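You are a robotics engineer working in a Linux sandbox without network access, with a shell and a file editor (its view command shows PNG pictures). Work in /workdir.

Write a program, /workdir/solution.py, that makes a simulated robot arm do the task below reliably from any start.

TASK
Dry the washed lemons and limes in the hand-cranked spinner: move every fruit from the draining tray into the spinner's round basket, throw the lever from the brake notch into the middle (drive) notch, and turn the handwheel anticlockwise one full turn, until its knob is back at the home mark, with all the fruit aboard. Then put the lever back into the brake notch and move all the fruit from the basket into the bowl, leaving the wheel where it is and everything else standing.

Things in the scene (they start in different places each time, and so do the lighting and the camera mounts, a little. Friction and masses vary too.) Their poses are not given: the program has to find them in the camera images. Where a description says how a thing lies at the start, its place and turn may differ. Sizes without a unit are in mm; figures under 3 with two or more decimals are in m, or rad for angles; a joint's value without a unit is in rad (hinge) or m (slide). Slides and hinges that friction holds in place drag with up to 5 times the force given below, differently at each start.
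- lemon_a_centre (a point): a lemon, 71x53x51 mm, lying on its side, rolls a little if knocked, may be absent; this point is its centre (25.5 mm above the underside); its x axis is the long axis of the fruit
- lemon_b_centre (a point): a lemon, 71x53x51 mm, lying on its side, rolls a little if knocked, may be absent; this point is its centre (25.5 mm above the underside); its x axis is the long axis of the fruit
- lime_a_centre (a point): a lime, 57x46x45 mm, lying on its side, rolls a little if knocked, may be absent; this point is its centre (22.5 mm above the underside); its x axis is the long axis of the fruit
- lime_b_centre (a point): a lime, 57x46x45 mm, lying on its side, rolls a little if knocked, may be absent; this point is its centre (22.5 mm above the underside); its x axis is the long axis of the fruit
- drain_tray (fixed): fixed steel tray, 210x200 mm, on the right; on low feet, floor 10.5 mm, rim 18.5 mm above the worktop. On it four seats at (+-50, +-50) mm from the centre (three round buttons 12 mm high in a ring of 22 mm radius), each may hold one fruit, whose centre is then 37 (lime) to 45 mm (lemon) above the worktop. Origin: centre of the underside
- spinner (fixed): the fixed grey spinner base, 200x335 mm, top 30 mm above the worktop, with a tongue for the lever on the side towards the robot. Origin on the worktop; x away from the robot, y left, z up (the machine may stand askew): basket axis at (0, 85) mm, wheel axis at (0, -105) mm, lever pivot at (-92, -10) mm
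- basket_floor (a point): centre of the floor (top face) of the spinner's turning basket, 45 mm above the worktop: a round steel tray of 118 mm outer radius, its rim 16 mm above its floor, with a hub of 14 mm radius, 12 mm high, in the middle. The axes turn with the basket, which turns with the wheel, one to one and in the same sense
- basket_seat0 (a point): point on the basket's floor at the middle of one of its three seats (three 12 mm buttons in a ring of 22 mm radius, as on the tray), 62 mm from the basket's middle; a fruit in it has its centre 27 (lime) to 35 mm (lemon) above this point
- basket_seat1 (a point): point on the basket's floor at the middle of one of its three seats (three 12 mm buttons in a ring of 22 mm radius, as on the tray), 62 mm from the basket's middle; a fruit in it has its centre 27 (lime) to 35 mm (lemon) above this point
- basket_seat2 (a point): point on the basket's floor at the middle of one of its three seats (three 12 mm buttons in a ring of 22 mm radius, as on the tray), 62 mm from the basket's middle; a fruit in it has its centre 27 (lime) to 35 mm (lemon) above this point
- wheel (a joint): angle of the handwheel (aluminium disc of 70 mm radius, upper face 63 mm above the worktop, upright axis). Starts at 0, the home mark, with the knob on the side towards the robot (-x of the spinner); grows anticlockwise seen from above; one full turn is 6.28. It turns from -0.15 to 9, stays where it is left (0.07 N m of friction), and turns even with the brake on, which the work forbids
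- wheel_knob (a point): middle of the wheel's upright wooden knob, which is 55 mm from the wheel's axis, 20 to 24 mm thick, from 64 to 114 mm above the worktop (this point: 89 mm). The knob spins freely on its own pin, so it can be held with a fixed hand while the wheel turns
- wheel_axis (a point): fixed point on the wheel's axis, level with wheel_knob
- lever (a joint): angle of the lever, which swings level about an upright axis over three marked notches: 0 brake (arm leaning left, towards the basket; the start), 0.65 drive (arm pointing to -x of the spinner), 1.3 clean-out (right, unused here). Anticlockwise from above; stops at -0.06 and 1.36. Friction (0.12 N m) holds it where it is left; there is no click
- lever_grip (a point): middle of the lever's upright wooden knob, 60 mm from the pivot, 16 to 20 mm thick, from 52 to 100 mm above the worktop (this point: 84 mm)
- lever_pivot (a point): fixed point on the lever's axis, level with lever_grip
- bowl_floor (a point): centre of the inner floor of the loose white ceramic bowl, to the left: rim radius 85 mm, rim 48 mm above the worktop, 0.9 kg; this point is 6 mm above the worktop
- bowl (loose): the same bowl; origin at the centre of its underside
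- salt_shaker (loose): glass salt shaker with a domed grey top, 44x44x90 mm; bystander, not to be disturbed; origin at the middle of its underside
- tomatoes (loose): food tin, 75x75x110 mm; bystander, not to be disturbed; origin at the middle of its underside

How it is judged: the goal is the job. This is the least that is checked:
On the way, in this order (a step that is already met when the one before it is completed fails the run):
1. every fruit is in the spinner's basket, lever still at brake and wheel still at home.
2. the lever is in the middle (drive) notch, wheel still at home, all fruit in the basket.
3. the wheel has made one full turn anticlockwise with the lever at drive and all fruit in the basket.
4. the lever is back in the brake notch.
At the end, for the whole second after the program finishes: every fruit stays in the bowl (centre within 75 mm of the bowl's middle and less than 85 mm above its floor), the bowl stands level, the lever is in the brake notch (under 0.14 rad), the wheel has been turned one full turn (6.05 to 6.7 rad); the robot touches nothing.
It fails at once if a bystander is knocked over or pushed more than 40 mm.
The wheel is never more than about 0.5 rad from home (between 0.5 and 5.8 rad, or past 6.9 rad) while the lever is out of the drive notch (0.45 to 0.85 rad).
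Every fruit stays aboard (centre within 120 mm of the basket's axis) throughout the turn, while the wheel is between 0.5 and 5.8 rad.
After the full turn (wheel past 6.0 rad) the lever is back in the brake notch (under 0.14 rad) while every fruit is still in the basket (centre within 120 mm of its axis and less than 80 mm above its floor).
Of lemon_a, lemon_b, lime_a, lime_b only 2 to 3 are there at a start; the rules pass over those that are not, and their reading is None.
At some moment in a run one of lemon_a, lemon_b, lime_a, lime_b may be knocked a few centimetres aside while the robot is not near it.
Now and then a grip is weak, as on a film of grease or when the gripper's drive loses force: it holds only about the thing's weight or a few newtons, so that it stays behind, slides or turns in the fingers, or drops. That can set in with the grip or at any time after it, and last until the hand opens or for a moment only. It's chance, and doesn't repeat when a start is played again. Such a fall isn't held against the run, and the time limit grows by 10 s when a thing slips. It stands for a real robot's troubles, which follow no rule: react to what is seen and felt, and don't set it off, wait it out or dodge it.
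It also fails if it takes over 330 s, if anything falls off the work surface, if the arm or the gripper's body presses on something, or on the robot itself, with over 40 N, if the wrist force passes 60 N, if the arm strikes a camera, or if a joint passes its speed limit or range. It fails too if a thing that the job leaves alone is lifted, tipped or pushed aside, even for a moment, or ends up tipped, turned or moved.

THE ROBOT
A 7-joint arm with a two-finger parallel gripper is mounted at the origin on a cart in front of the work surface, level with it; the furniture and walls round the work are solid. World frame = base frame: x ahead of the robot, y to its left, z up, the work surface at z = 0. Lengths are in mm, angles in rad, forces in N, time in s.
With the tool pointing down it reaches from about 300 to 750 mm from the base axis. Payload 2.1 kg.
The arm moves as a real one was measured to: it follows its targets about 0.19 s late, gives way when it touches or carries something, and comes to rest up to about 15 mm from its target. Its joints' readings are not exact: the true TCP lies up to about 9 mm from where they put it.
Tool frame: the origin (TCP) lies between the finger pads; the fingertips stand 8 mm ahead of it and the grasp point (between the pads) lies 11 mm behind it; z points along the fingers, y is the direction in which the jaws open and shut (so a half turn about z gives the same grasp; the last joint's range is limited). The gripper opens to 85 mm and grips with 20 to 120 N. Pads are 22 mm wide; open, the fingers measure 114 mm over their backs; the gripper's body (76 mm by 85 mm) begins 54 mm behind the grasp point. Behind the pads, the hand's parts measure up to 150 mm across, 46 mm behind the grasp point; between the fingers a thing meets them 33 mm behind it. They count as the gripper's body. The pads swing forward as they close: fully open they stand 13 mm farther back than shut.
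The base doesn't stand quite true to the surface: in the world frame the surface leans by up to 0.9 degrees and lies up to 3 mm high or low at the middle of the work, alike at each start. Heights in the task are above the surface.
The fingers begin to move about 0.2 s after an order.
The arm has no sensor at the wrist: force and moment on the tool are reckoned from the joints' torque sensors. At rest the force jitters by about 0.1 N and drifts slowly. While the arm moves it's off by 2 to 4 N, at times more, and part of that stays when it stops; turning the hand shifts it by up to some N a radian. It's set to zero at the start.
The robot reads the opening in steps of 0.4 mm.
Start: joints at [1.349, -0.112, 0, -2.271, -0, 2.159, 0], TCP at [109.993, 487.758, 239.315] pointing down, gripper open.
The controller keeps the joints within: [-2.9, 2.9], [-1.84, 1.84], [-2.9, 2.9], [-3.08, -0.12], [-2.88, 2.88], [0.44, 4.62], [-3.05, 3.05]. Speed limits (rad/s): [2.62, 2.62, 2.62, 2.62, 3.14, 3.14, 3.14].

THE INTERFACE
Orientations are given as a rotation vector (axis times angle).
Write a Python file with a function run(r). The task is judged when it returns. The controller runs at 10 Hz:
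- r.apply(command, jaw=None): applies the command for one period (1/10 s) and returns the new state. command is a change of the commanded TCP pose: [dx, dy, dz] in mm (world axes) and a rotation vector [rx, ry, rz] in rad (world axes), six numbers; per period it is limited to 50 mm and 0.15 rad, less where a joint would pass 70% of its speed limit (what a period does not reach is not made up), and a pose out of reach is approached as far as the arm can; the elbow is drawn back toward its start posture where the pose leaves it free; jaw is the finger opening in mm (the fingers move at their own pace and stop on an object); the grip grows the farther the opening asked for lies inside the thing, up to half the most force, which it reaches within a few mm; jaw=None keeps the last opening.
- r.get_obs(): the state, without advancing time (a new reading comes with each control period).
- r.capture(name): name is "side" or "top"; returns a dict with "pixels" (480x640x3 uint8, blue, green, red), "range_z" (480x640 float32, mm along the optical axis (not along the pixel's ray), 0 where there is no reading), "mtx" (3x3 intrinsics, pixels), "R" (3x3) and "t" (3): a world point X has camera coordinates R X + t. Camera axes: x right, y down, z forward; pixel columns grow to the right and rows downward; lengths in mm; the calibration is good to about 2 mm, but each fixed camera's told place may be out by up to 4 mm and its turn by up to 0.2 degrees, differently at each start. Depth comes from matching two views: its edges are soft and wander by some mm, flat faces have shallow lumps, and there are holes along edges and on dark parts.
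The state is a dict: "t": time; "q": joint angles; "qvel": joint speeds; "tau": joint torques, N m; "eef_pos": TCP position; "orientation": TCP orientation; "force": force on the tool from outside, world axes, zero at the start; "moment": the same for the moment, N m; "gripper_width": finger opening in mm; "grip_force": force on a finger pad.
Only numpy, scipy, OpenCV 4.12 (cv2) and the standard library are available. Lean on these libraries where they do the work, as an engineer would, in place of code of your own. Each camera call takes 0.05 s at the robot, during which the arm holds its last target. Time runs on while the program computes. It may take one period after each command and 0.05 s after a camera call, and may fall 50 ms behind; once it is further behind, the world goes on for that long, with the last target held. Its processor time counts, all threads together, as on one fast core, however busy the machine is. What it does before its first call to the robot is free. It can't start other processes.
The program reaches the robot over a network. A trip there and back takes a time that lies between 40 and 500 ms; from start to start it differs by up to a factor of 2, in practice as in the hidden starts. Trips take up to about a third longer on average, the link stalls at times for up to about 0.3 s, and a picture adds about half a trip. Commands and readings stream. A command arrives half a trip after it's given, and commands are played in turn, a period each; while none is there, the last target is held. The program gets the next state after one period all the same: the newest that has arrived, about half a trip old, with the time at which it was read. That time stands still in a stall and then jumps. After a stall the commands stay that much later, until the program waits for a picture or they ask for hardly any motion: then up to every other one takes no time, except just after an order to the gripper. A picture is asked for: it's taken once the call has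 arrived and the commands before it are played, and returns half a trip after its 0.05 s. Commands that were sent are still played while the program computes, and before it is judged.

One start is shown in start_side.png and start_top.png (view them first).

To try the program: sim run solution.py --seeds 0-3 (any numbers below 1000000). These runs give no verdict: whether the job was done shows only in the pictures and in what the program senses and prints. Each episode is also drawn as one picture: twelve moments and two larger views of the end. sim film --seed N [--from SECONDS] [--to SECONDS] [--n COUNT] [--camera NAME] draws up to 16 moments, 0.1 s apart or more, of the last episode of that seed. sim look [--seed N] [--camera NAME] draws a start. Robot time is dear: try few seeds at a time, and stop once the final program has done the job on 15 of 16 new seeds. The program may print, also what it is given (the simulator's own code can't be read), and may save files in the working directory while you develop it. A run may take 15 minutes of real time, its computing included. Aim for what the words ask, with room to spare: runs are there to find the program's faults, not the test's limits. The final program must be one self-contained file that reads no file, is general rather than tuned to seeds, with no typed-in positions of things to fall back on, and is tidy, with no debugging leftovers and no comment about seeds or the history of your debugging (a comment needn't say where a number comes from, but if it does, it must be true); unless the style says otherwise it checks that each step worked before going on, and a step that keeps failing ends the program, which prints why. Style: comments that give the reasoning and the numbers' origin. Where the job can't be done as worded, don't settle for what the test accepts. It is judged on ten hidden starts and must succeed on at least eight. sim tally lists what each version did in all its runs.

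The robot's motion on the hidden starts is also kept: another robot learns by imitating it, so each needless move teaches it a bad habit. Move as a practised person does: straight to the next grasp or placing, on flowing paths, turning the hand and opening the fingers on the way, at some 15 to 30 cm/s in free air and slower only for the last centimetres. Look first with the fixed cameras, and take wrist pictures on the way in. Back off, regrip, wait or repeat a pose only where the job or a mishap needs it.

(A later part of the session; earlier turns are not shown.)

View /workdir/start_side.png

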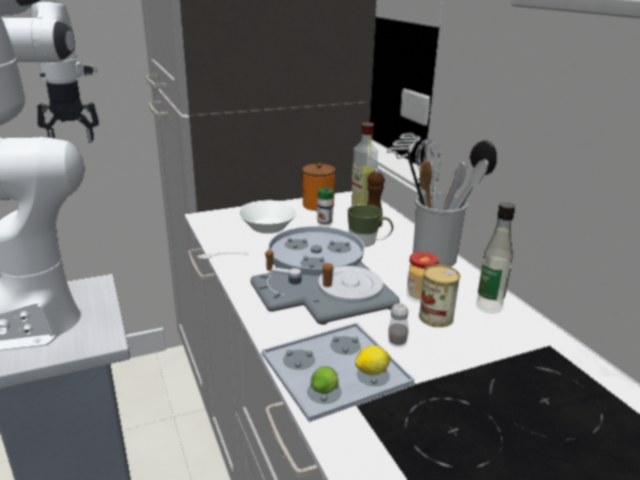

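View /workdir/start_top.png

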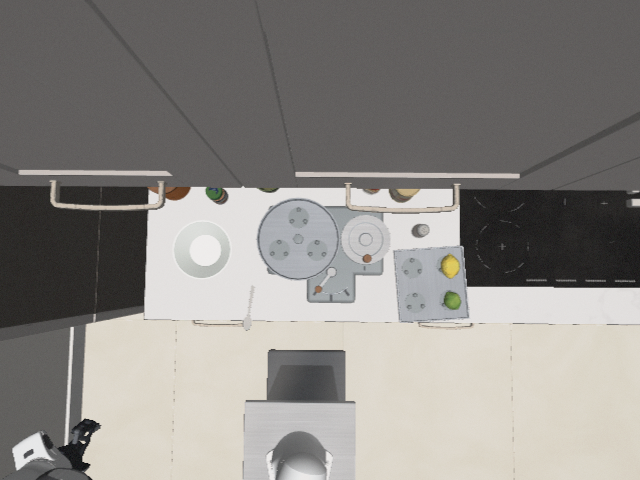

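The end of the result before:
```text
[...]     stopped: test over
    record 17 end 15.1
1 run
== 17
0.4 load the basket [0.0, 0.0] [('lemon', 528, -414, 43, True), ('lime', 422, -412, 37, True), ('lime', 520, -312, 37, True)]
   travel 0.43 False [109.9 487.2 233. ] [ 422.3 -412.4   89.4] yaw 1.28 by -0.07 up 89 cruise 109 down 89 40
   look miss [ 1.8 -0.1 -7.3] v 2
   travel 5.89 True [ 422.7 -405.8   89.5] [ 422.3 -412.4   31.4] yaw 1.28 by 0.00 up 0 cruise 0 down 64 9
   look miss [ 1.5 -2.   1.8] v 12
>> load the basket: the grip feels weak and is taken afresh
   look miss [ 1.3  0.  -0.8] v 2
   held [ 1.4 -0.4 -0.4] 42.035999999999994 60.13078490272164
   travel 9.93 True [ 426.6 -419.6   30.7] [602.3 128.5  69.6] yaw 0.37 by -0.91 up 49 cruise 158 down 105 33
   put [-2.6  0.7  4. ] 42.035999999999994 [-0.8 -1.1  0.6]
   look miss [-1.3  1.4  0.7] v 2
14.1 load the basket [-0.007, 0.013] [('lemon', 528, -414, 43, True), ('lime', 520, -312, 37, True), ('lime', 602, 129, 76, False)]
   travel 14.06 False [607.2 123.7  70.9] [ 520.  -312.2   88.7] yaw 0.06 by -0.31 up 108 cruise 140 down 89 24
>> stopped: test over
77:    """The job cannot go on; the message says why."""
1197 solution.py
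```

```bash
cd /workdir && sim run solution.py --seeds 200-203
```

```text
seed 200: ran (70.14 s, 0.17 s of it while the program computed)
  peaks (forces smoothed over 0.04 s; joint_speed as a share of its limit): {'wrist_N': 6.97, 'joint_speed': 0.54}
  printed:
    done
seed 201: ran (67.27 s, 0.33 s of it while the program computed)
  peaks (forces smoothed over 0.04 s; joint_speed as a share of its limit): {'wrist_N': 9.8, 'joint_speed': 0.46}
  printed:
    done
seed 202: ran (53.15 s, 0.15 s of it while the program computed)
  peaks (forces smoothed over 0.04 s; joint_speed as a share of its limit): {'wrist_N': 7.35, 'joint_speed': 0.47}
  printed:
    done
seed 203: ran (71.06 s, 0.18 s of it while the program computed)
  peaks (forces smoothed over 0.04 s; joint_speed as a share of its limit): {'wrist_N': 7.03, 'joint_speed': 0.52}
  printed:
    done
seed 200 drawn, picture: /workdir/pics/film_117_200.png
seed 201 drawn, picture: /workdir/pics/film_117_201.png
seed 202 drawn, picture: /workdir/pics/film_117_202.png
seed 203 drawn, picture: /workdir/pics/film_117_203.png
4 run
```

View /workdir/pics/film_117_200.png

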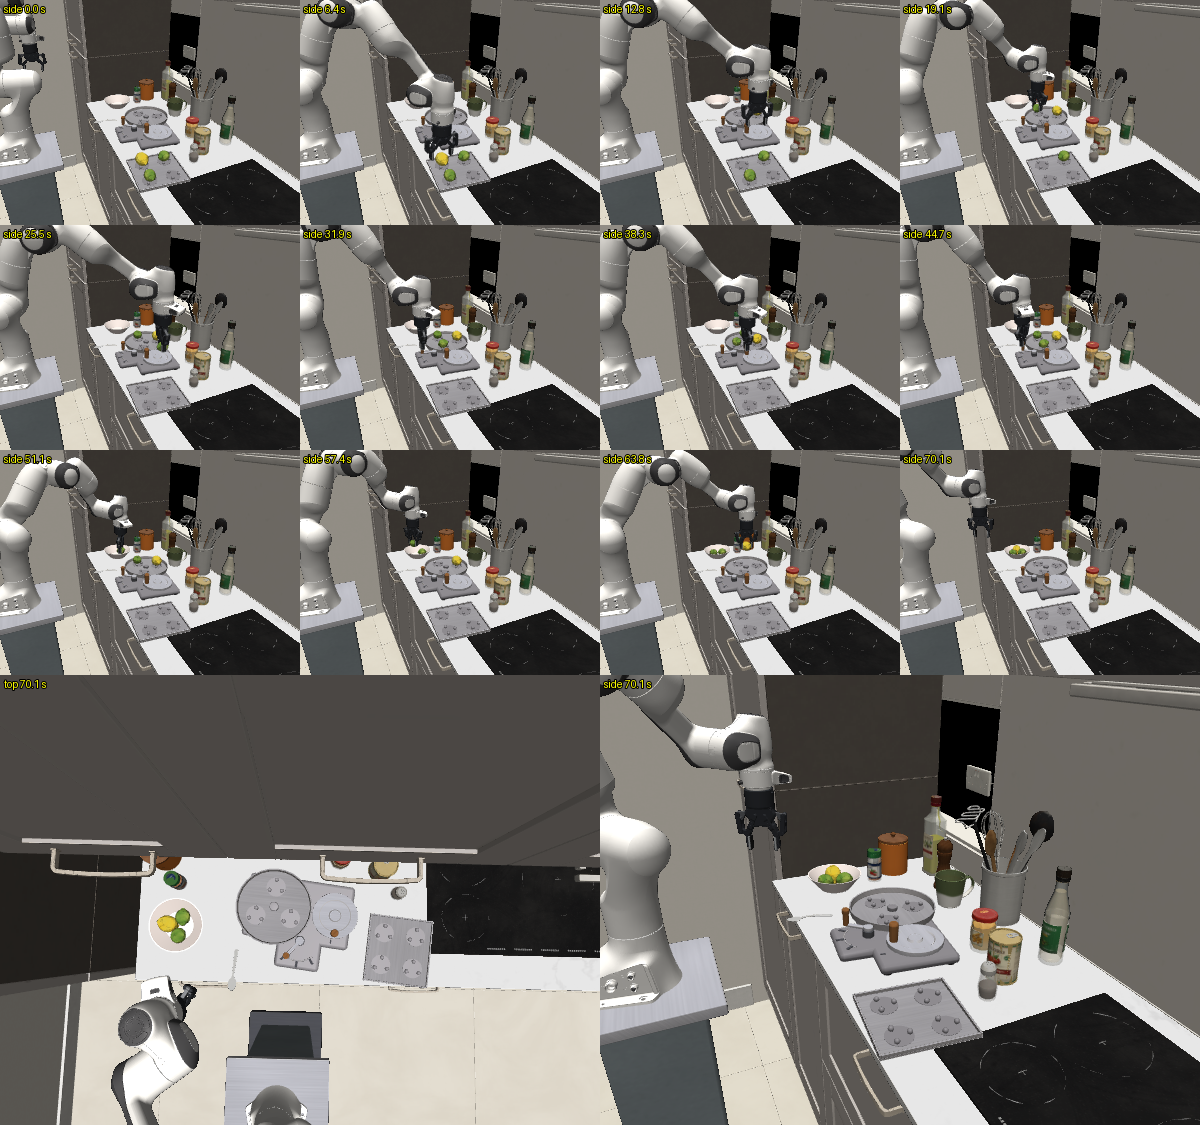

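```bash
cd /workdir && sim run solution.py --seeds 204-207 | grep -v drawn; cat > dev/sheet.py <<'E'
import cv2,sys,glob,numpy as np,os
rows=[]
for s in sys.argv[1:]:
    im=cv2.imread(max(glob.glob(f'/workdir/pics/film_*_{s}.png'),key=os.path.getmtime))
    top=cv2.resize(im[830:1010,110:460],(583,300),interpolation=cv2.INTER_CUBIC)
    a,e=im[0:225,0:300],im[450:675,900:1200];sl=np.s_[60:210,70:260]
    z=lambda x:cv2.resize(x[sl],None,fx=2,fy=2,interpolation=cv2.INTER_CUBIC)
    r=np.hstack([top,z(a),z(e),z(cv2.convertScaleAbs(cv2.absdiff(a,e),alpha=3))]);cv2.putText(r,s,(5,25),0,.9,(0,0,255),2);rows.append(r)
cv2.imwrite('/workdir/data/j.png',np.vstack(rows))
E
python3 dev/sheet.py 201 202 203 204 205 206 207
```

View /workdir/data/j.png

```text
seed 204: ran (54.05 s, 0.15 s of it while the program computed)
  peaks (forces smoothed over 0.04 s; joint_speed as a share of its limit): {'wrist_N': 6.97, 'joint_speed': 0.52}
  printed:
    done
seed 205: ran (54.6 s, 0.15 s of it while the program computed)
  peaks (forces smoothed over 0.04 s; joint_speed as a share of its limit): {'wrist_N': 8.11, 'joint_speed': 0.48}
  printed:
    done
seed 206: ran (72.35 s, 0.24 s of it while the program computed)
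  peaks (forces smoothed over 0.04 s; joint_speed as a share of its limit): {'wrist_N': 7.28, 'joint_speed': 0.52}
  printed:
    done
seed 207: ran (60.98 s, 0.12 s of it while the program computed)
  peaks (forces smoothed over 0.04 s; joint_speed as a share of its limit): {'wrist_N': 7.7, 'joint_speed': 0.46}
  printed:
    fill the bowl: the fruit has moved, or is hidden from above
    done
4 run
```

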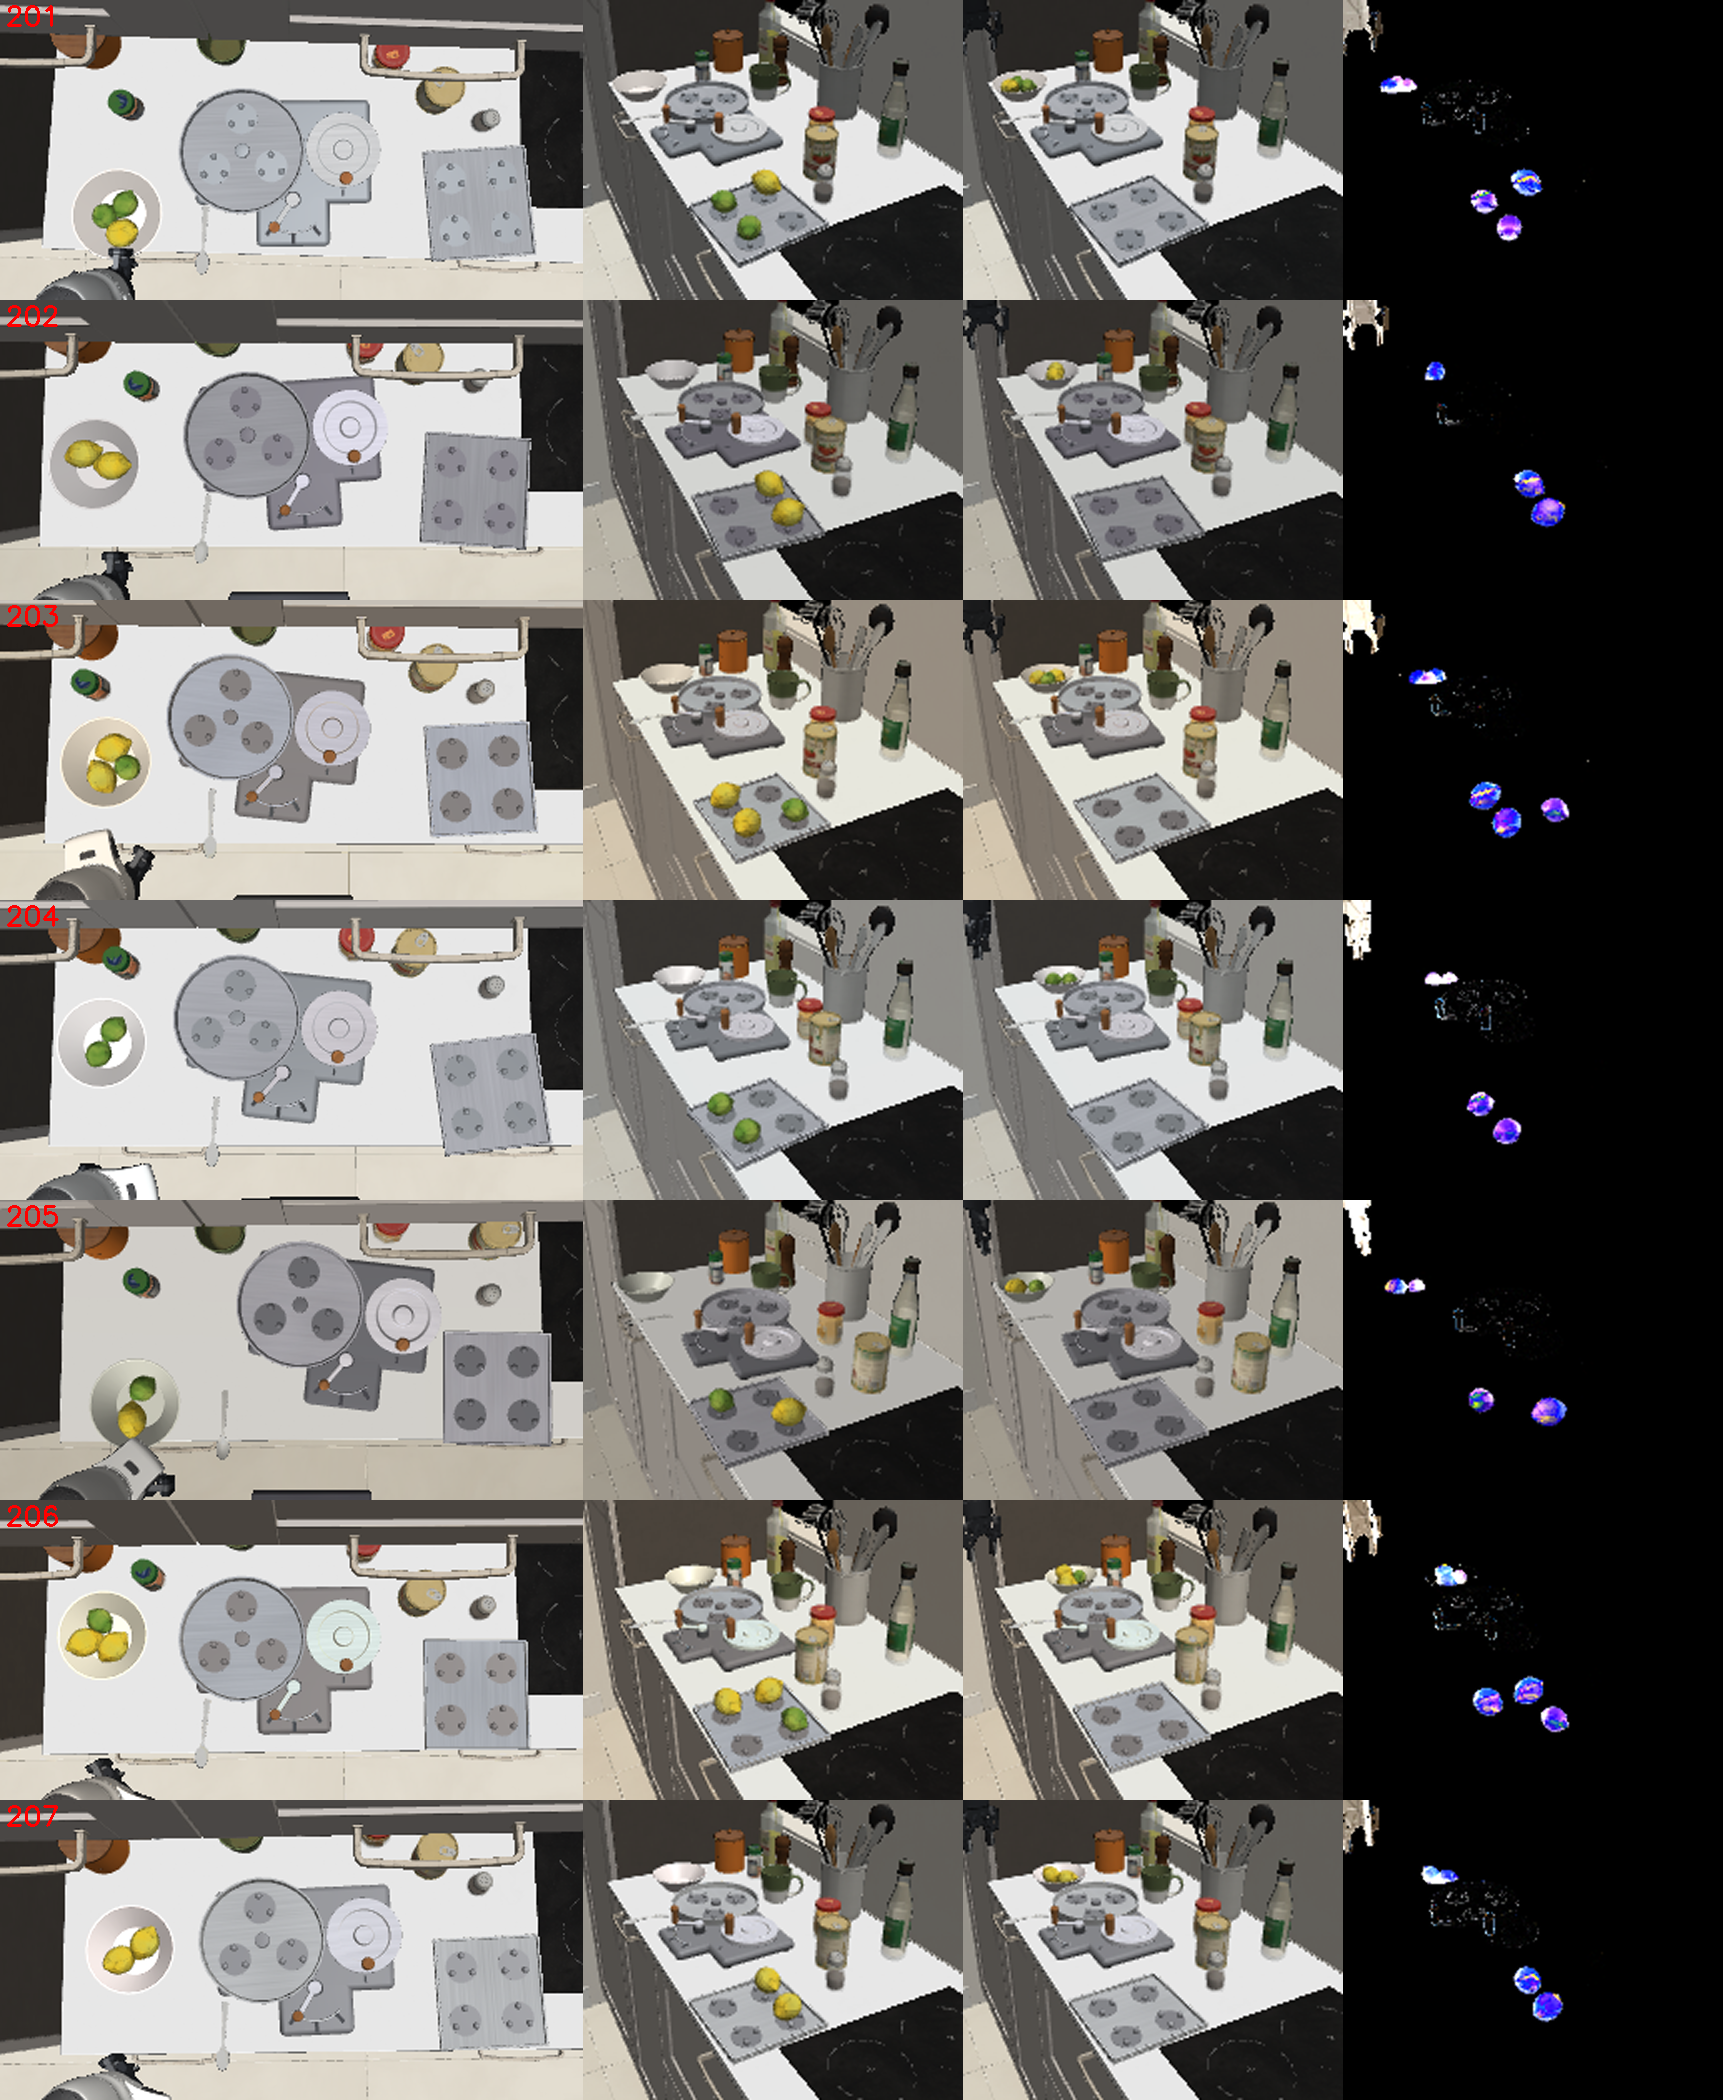

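```bash
cd /workdir && sim film --seed 207 --from 36 --to 56 --n 16 --camera top
```

```text
picture: /workdir/pics/part_3_207.png
```

View /workdir/pics/part_3_207.png

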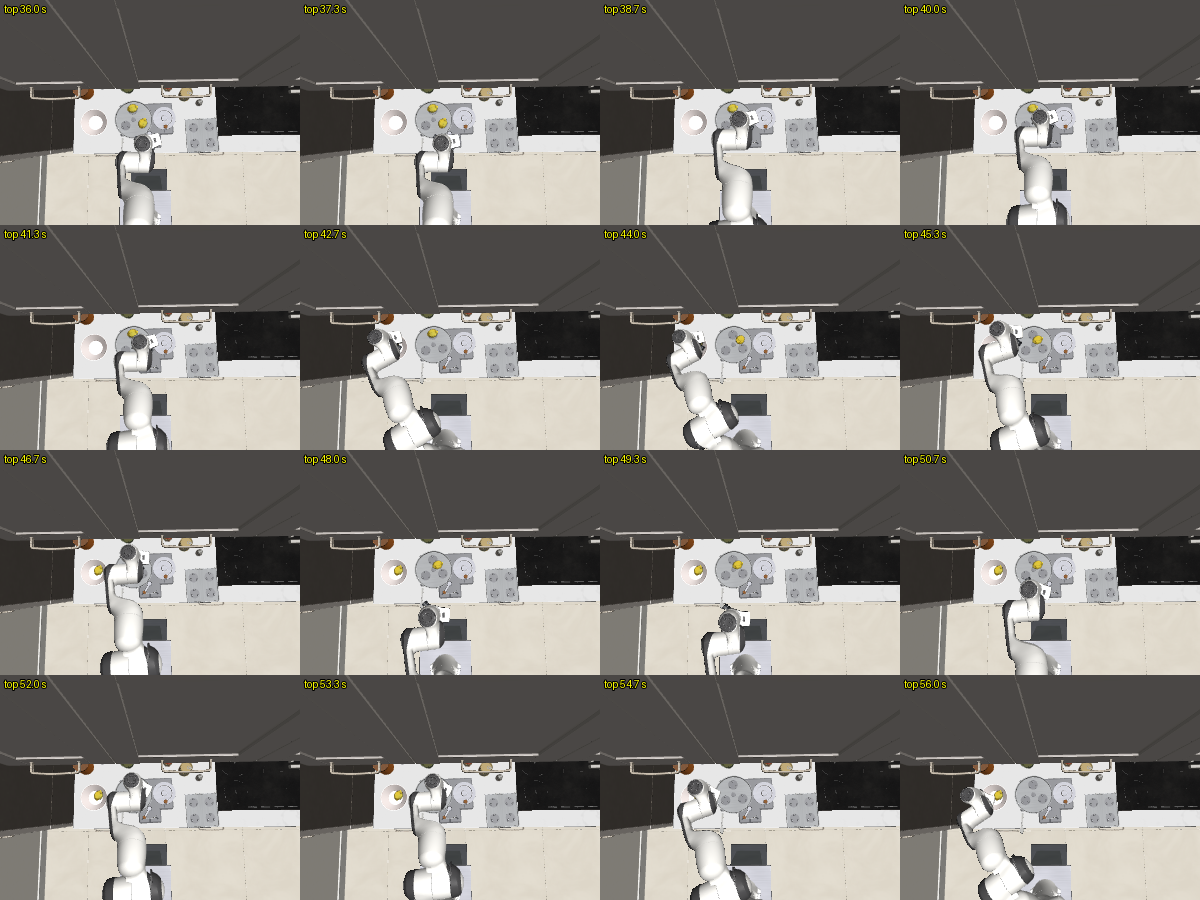

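```bash
cd /workdir && sim run solution.py --seeds 208-211 | grep -v drawn
```

```text
seed 208: ran (69.56 s, 0.23 s of it while the program computed)
  peaks (forces smoothed over 0.04 s; joint_speed as a share of its limit): {'wrist_N': 10.81, 'joint_speed': 0.52}
  printed:
    done
seed 209: ran (67.72 s, 0.15 s of it while the program computed)
  peaks (forces smoothed over 0.04 s; joint_speed as a share of its limit): {'wrist_N': 7.51, 'joint_speed': 0.54}
  printed:
    done
seed 210: ran (68.01 s, 0.17 s of it while the program computed)
  peaks (forces smoothed over 0.04 s; joint_speed as a share of its limit): {'wrist_N': 7.8, 'joint_speed': 0.56}
  printed:
    done
seed 211: ran (72.25 s, 0.25 s of it while the program computed)
  peaks (forces smoothed over 0.04 s; joint_speed as a share of its limit): {'wrist_N': 7.49, 'joint_speed': 0.55}
  printed:
    done
4 run
```

```bash
cd /workdir && sim run solution.py --seeds 212-215 | grep -v drawn; python3 dev/sheet.py 208 209 210 211 212 213 214 215
```

View /workdir/data/j.png

```text
seed 212: ran (65.87 s, 0.16 s of it while the program computed)
  peaks (forces smoothed over 0.04 s; joint_speed as a share of its limit): {'wrist_N': 8.82, 'joint_speed': 0.49}
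  printed:
    done
seed 213: ran (55.82 s, 0.13 s of it while the program computed)
  peaks (forces smoothed over 0.04 s; joint_speed as a share of its limit): {'wrist_N': 7.26, 'joint_speed': 0.47}
  printed:
    done
seed 214: ran (52.36 s, 0.15 s of it while the program computed)
  peaks (forces smoothed over 0.04 s; joint_speed as a share of its limit): {'wrist_N': 9.13, 'joint_speed': 0.5}
  printed:
    done
seed 215: ran (53.54 s, 0.14 s of it while the program computed)
  peaks (forces smoothed over 0.04 s; joint_speed as a share of its limit): {'wrist_N': 9.21, 'joint_speed': 0.5}
  printed:
    done
4 run
```

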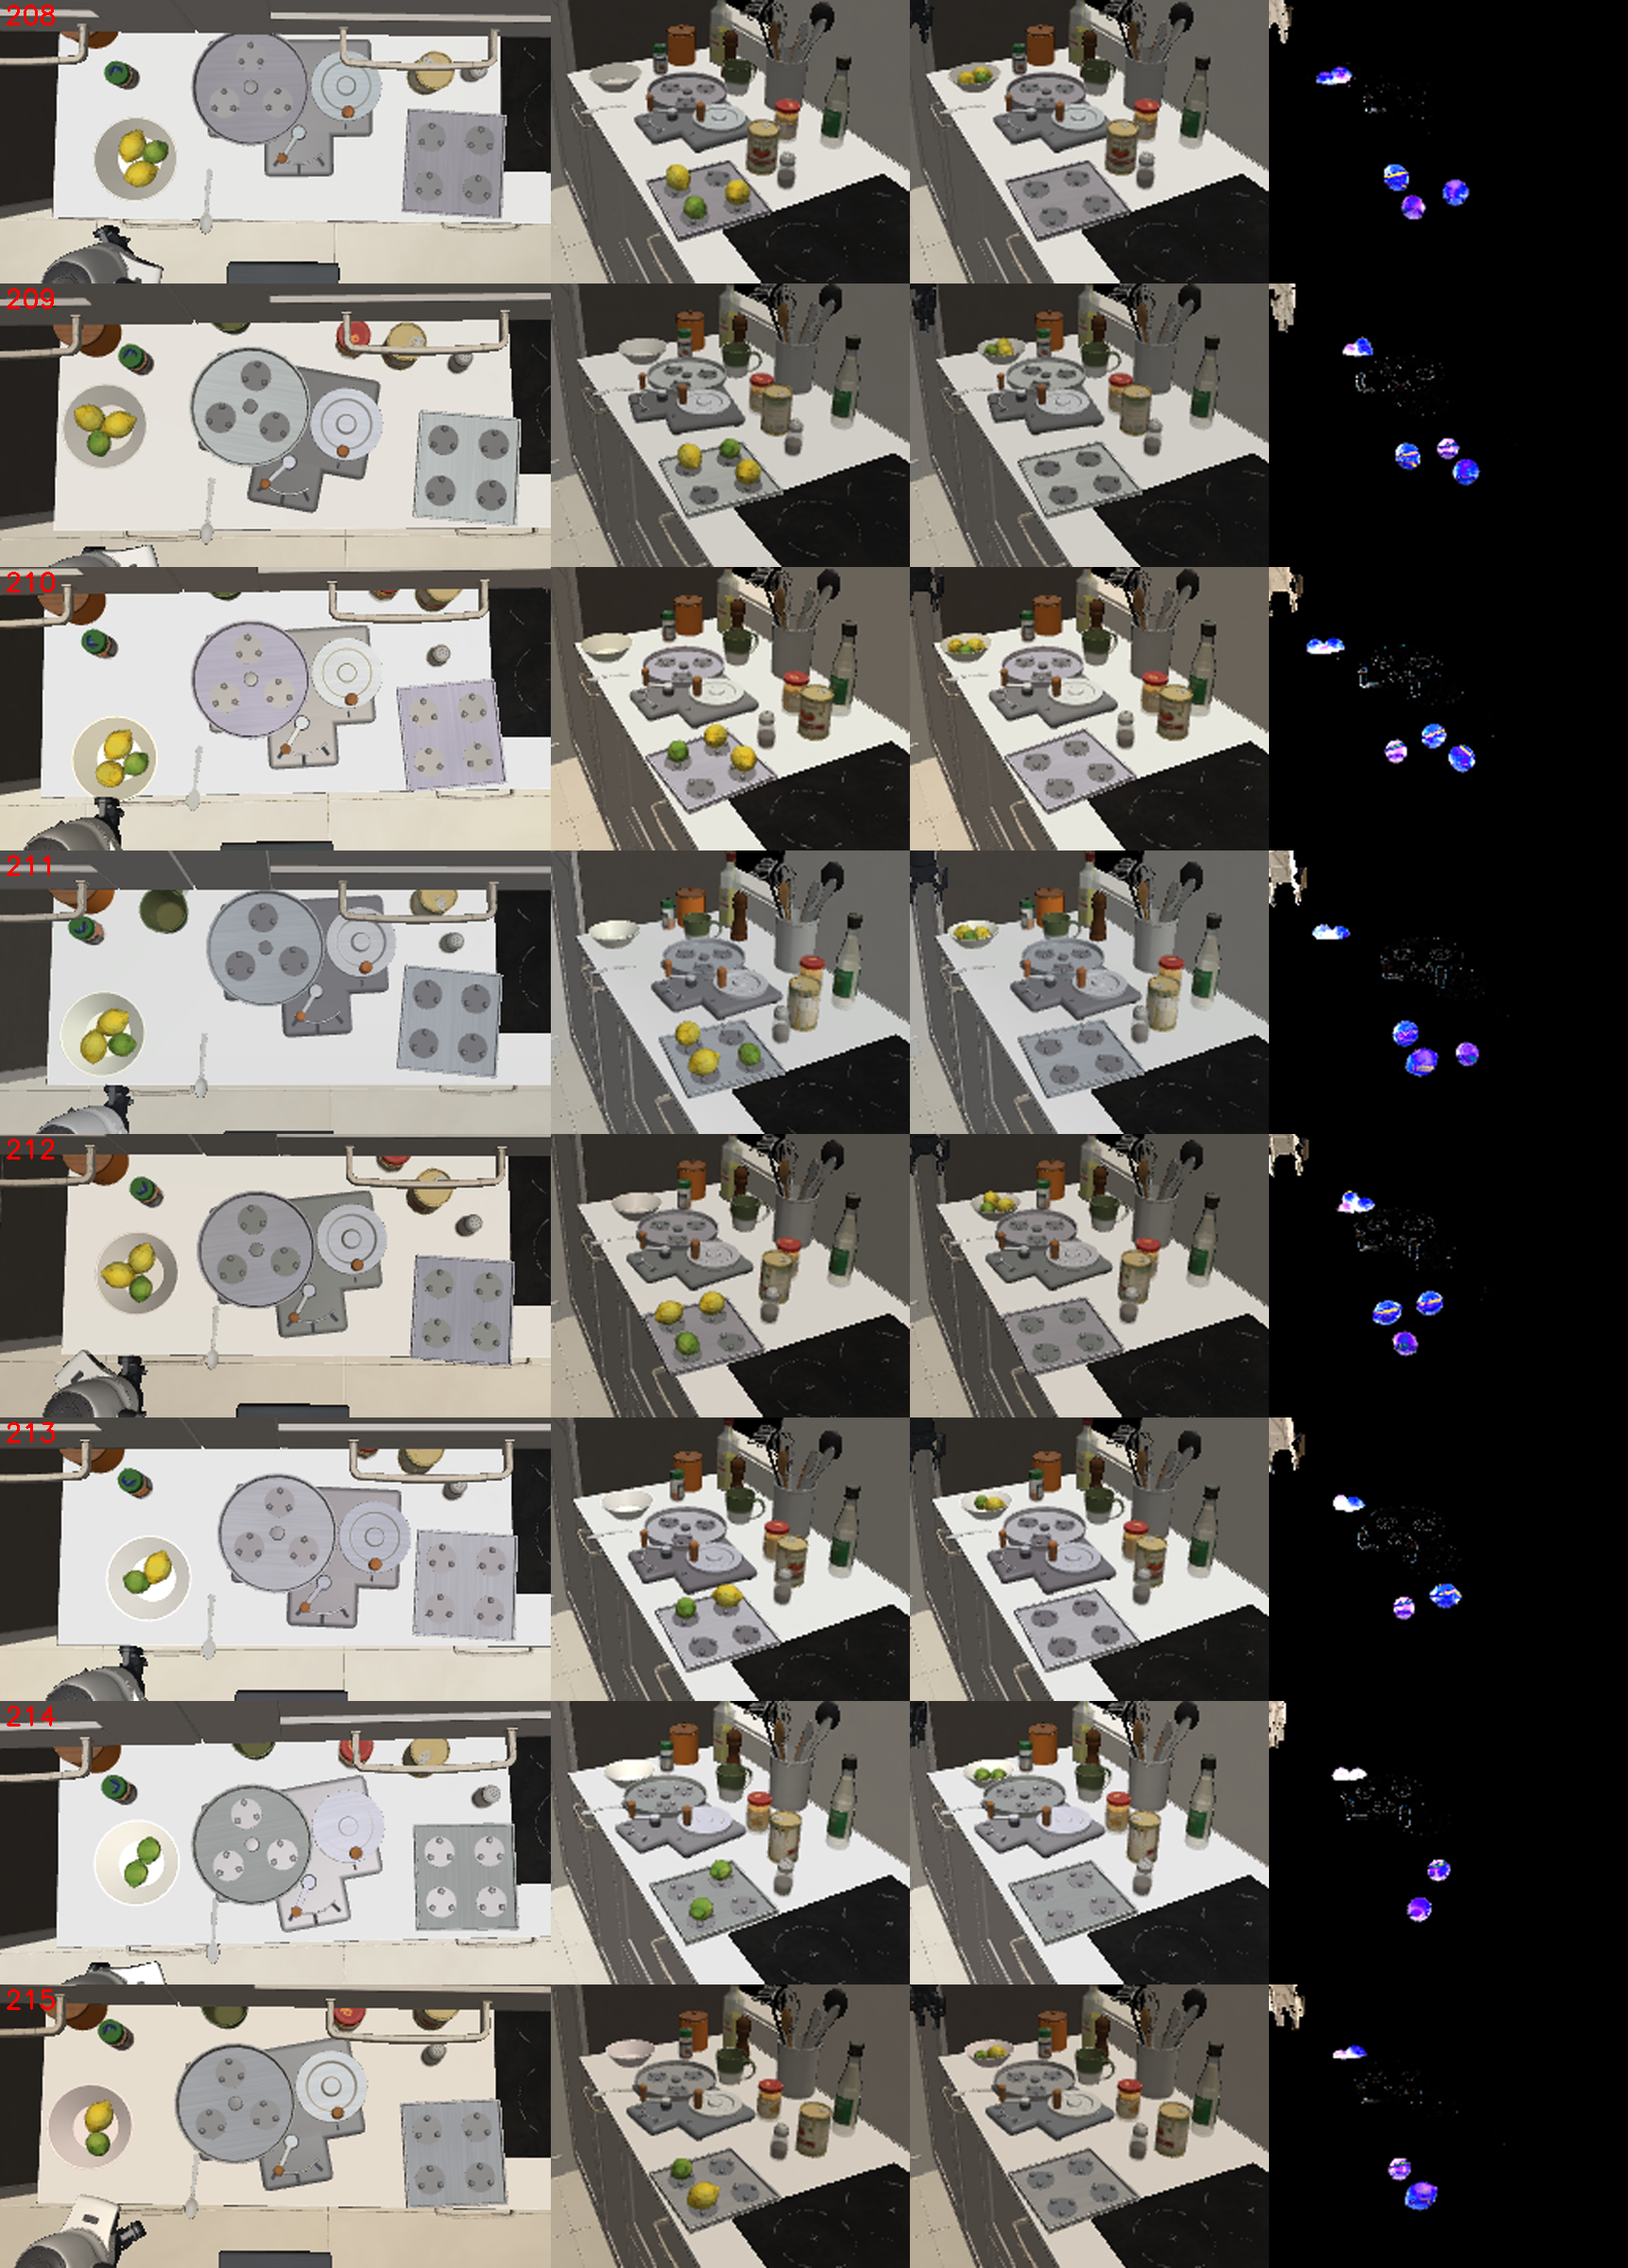

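```bash
cd /workdir && sim tally | tail -25; python3 - <<'E'
import ast,re
s=open('solution.py').read();t=ast.parse(s)
names={n.name for n in ast.walk(t) if isinstance(n,(ast.FunctionDef,ast.ClassDef))}|{n.id for n in ast.walk(t) if isinstance(n,ast.Name) and isinstance(n.ctx,ast.Store)}|{a.asname or a.name for n in ast.walk(t) if isinstance(n,(ast.Import,ast.ImportFrom)) for a in n.names}
print('used once:',[n for n in names if len(re.findall(r'\b'+n+r'\b',s))<2])
print([l for l in s.split('\n') if re.search(r'open\(|pickle|#DEV|\.dev\b|seed|TODO',l)])
E
grep -n "print(" solution.py
```

```text
versions 1-6: 19 runs
version 7, dev/t.py: 3 runs, on seeds 4-6; peak wrist force 16 N, highest fall 4 mm, largest shift of a thing to be left alone 0 mm
version 8, dev/t.py: 4 runs, on seeds 7-10; peak wrist force 10 N, highest fall 10 mm, largest shift of a thing to be left alone 0 mm
version 9, dev/t4_.py: 1 runs, on seeds 4; peak wrist force 13 N, highest fall 81 mm, largest shift of a thing to be left alone 0 mm
version 10, dev/t5_.py: 1 runs, on seeds 5; peak wrist force 9 N, highest fall 886 mm, largest shift of a thing to be left alone 0 mm
version 11, dev/t.py: 48 runs, on seeds 100-147; peak wrist force 0 N, highest fall 0 mm, largest shift of a thing to be left alone 0 mm
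version 12, dev/ti.py: 1 runs, on seeds 119; peak wrist force 24 N, highest fall 44 mm, largest shift of a thing to be left alone 0 mm
version 13, dev/ti.py: 1 runs, on seeds 112; peak wrist force 8 N, highest fall 43 mm, largest shift of a thing to be left alone 0 mm
version 14, dev/t.py: 32 runs, on seeds 100-131; peak wrist force 0 N, highest fall 0 mm, largest shift of a thing to be left alone 0 mm
version 15, dev/t.py: 1 runs, on seeds 119; peak wrist force 10 N, highest fall 3 mm, largest shift of a thing to be left alone 0 mm
version 16, dev/ti.py: 1 runs, on seeds 119; peak wrist force 7 N, highest fall 3 mm, largest shift of a thing to be left alone 0 mm
version 17, dev/t.py: 1 runs, on seeds 119; peak wrist force 7 N, highest fall 0 mm, largest shift of a thing to be left alone 0 mm
version 18, solution.py as it stands: 16 runs, on seeds 200-215; peak wrist force 11 N, highest fall 15 mm, largest shift of a thing to be left alone 0 mm
used once: []
[]
916:                print(f"{self.doing}: {mishap}")
1063:            print(f"{self.doing}: the grip feels weak and is taken afresh")
1195:        print("done")
1197:        print("stopped:", reason)
```

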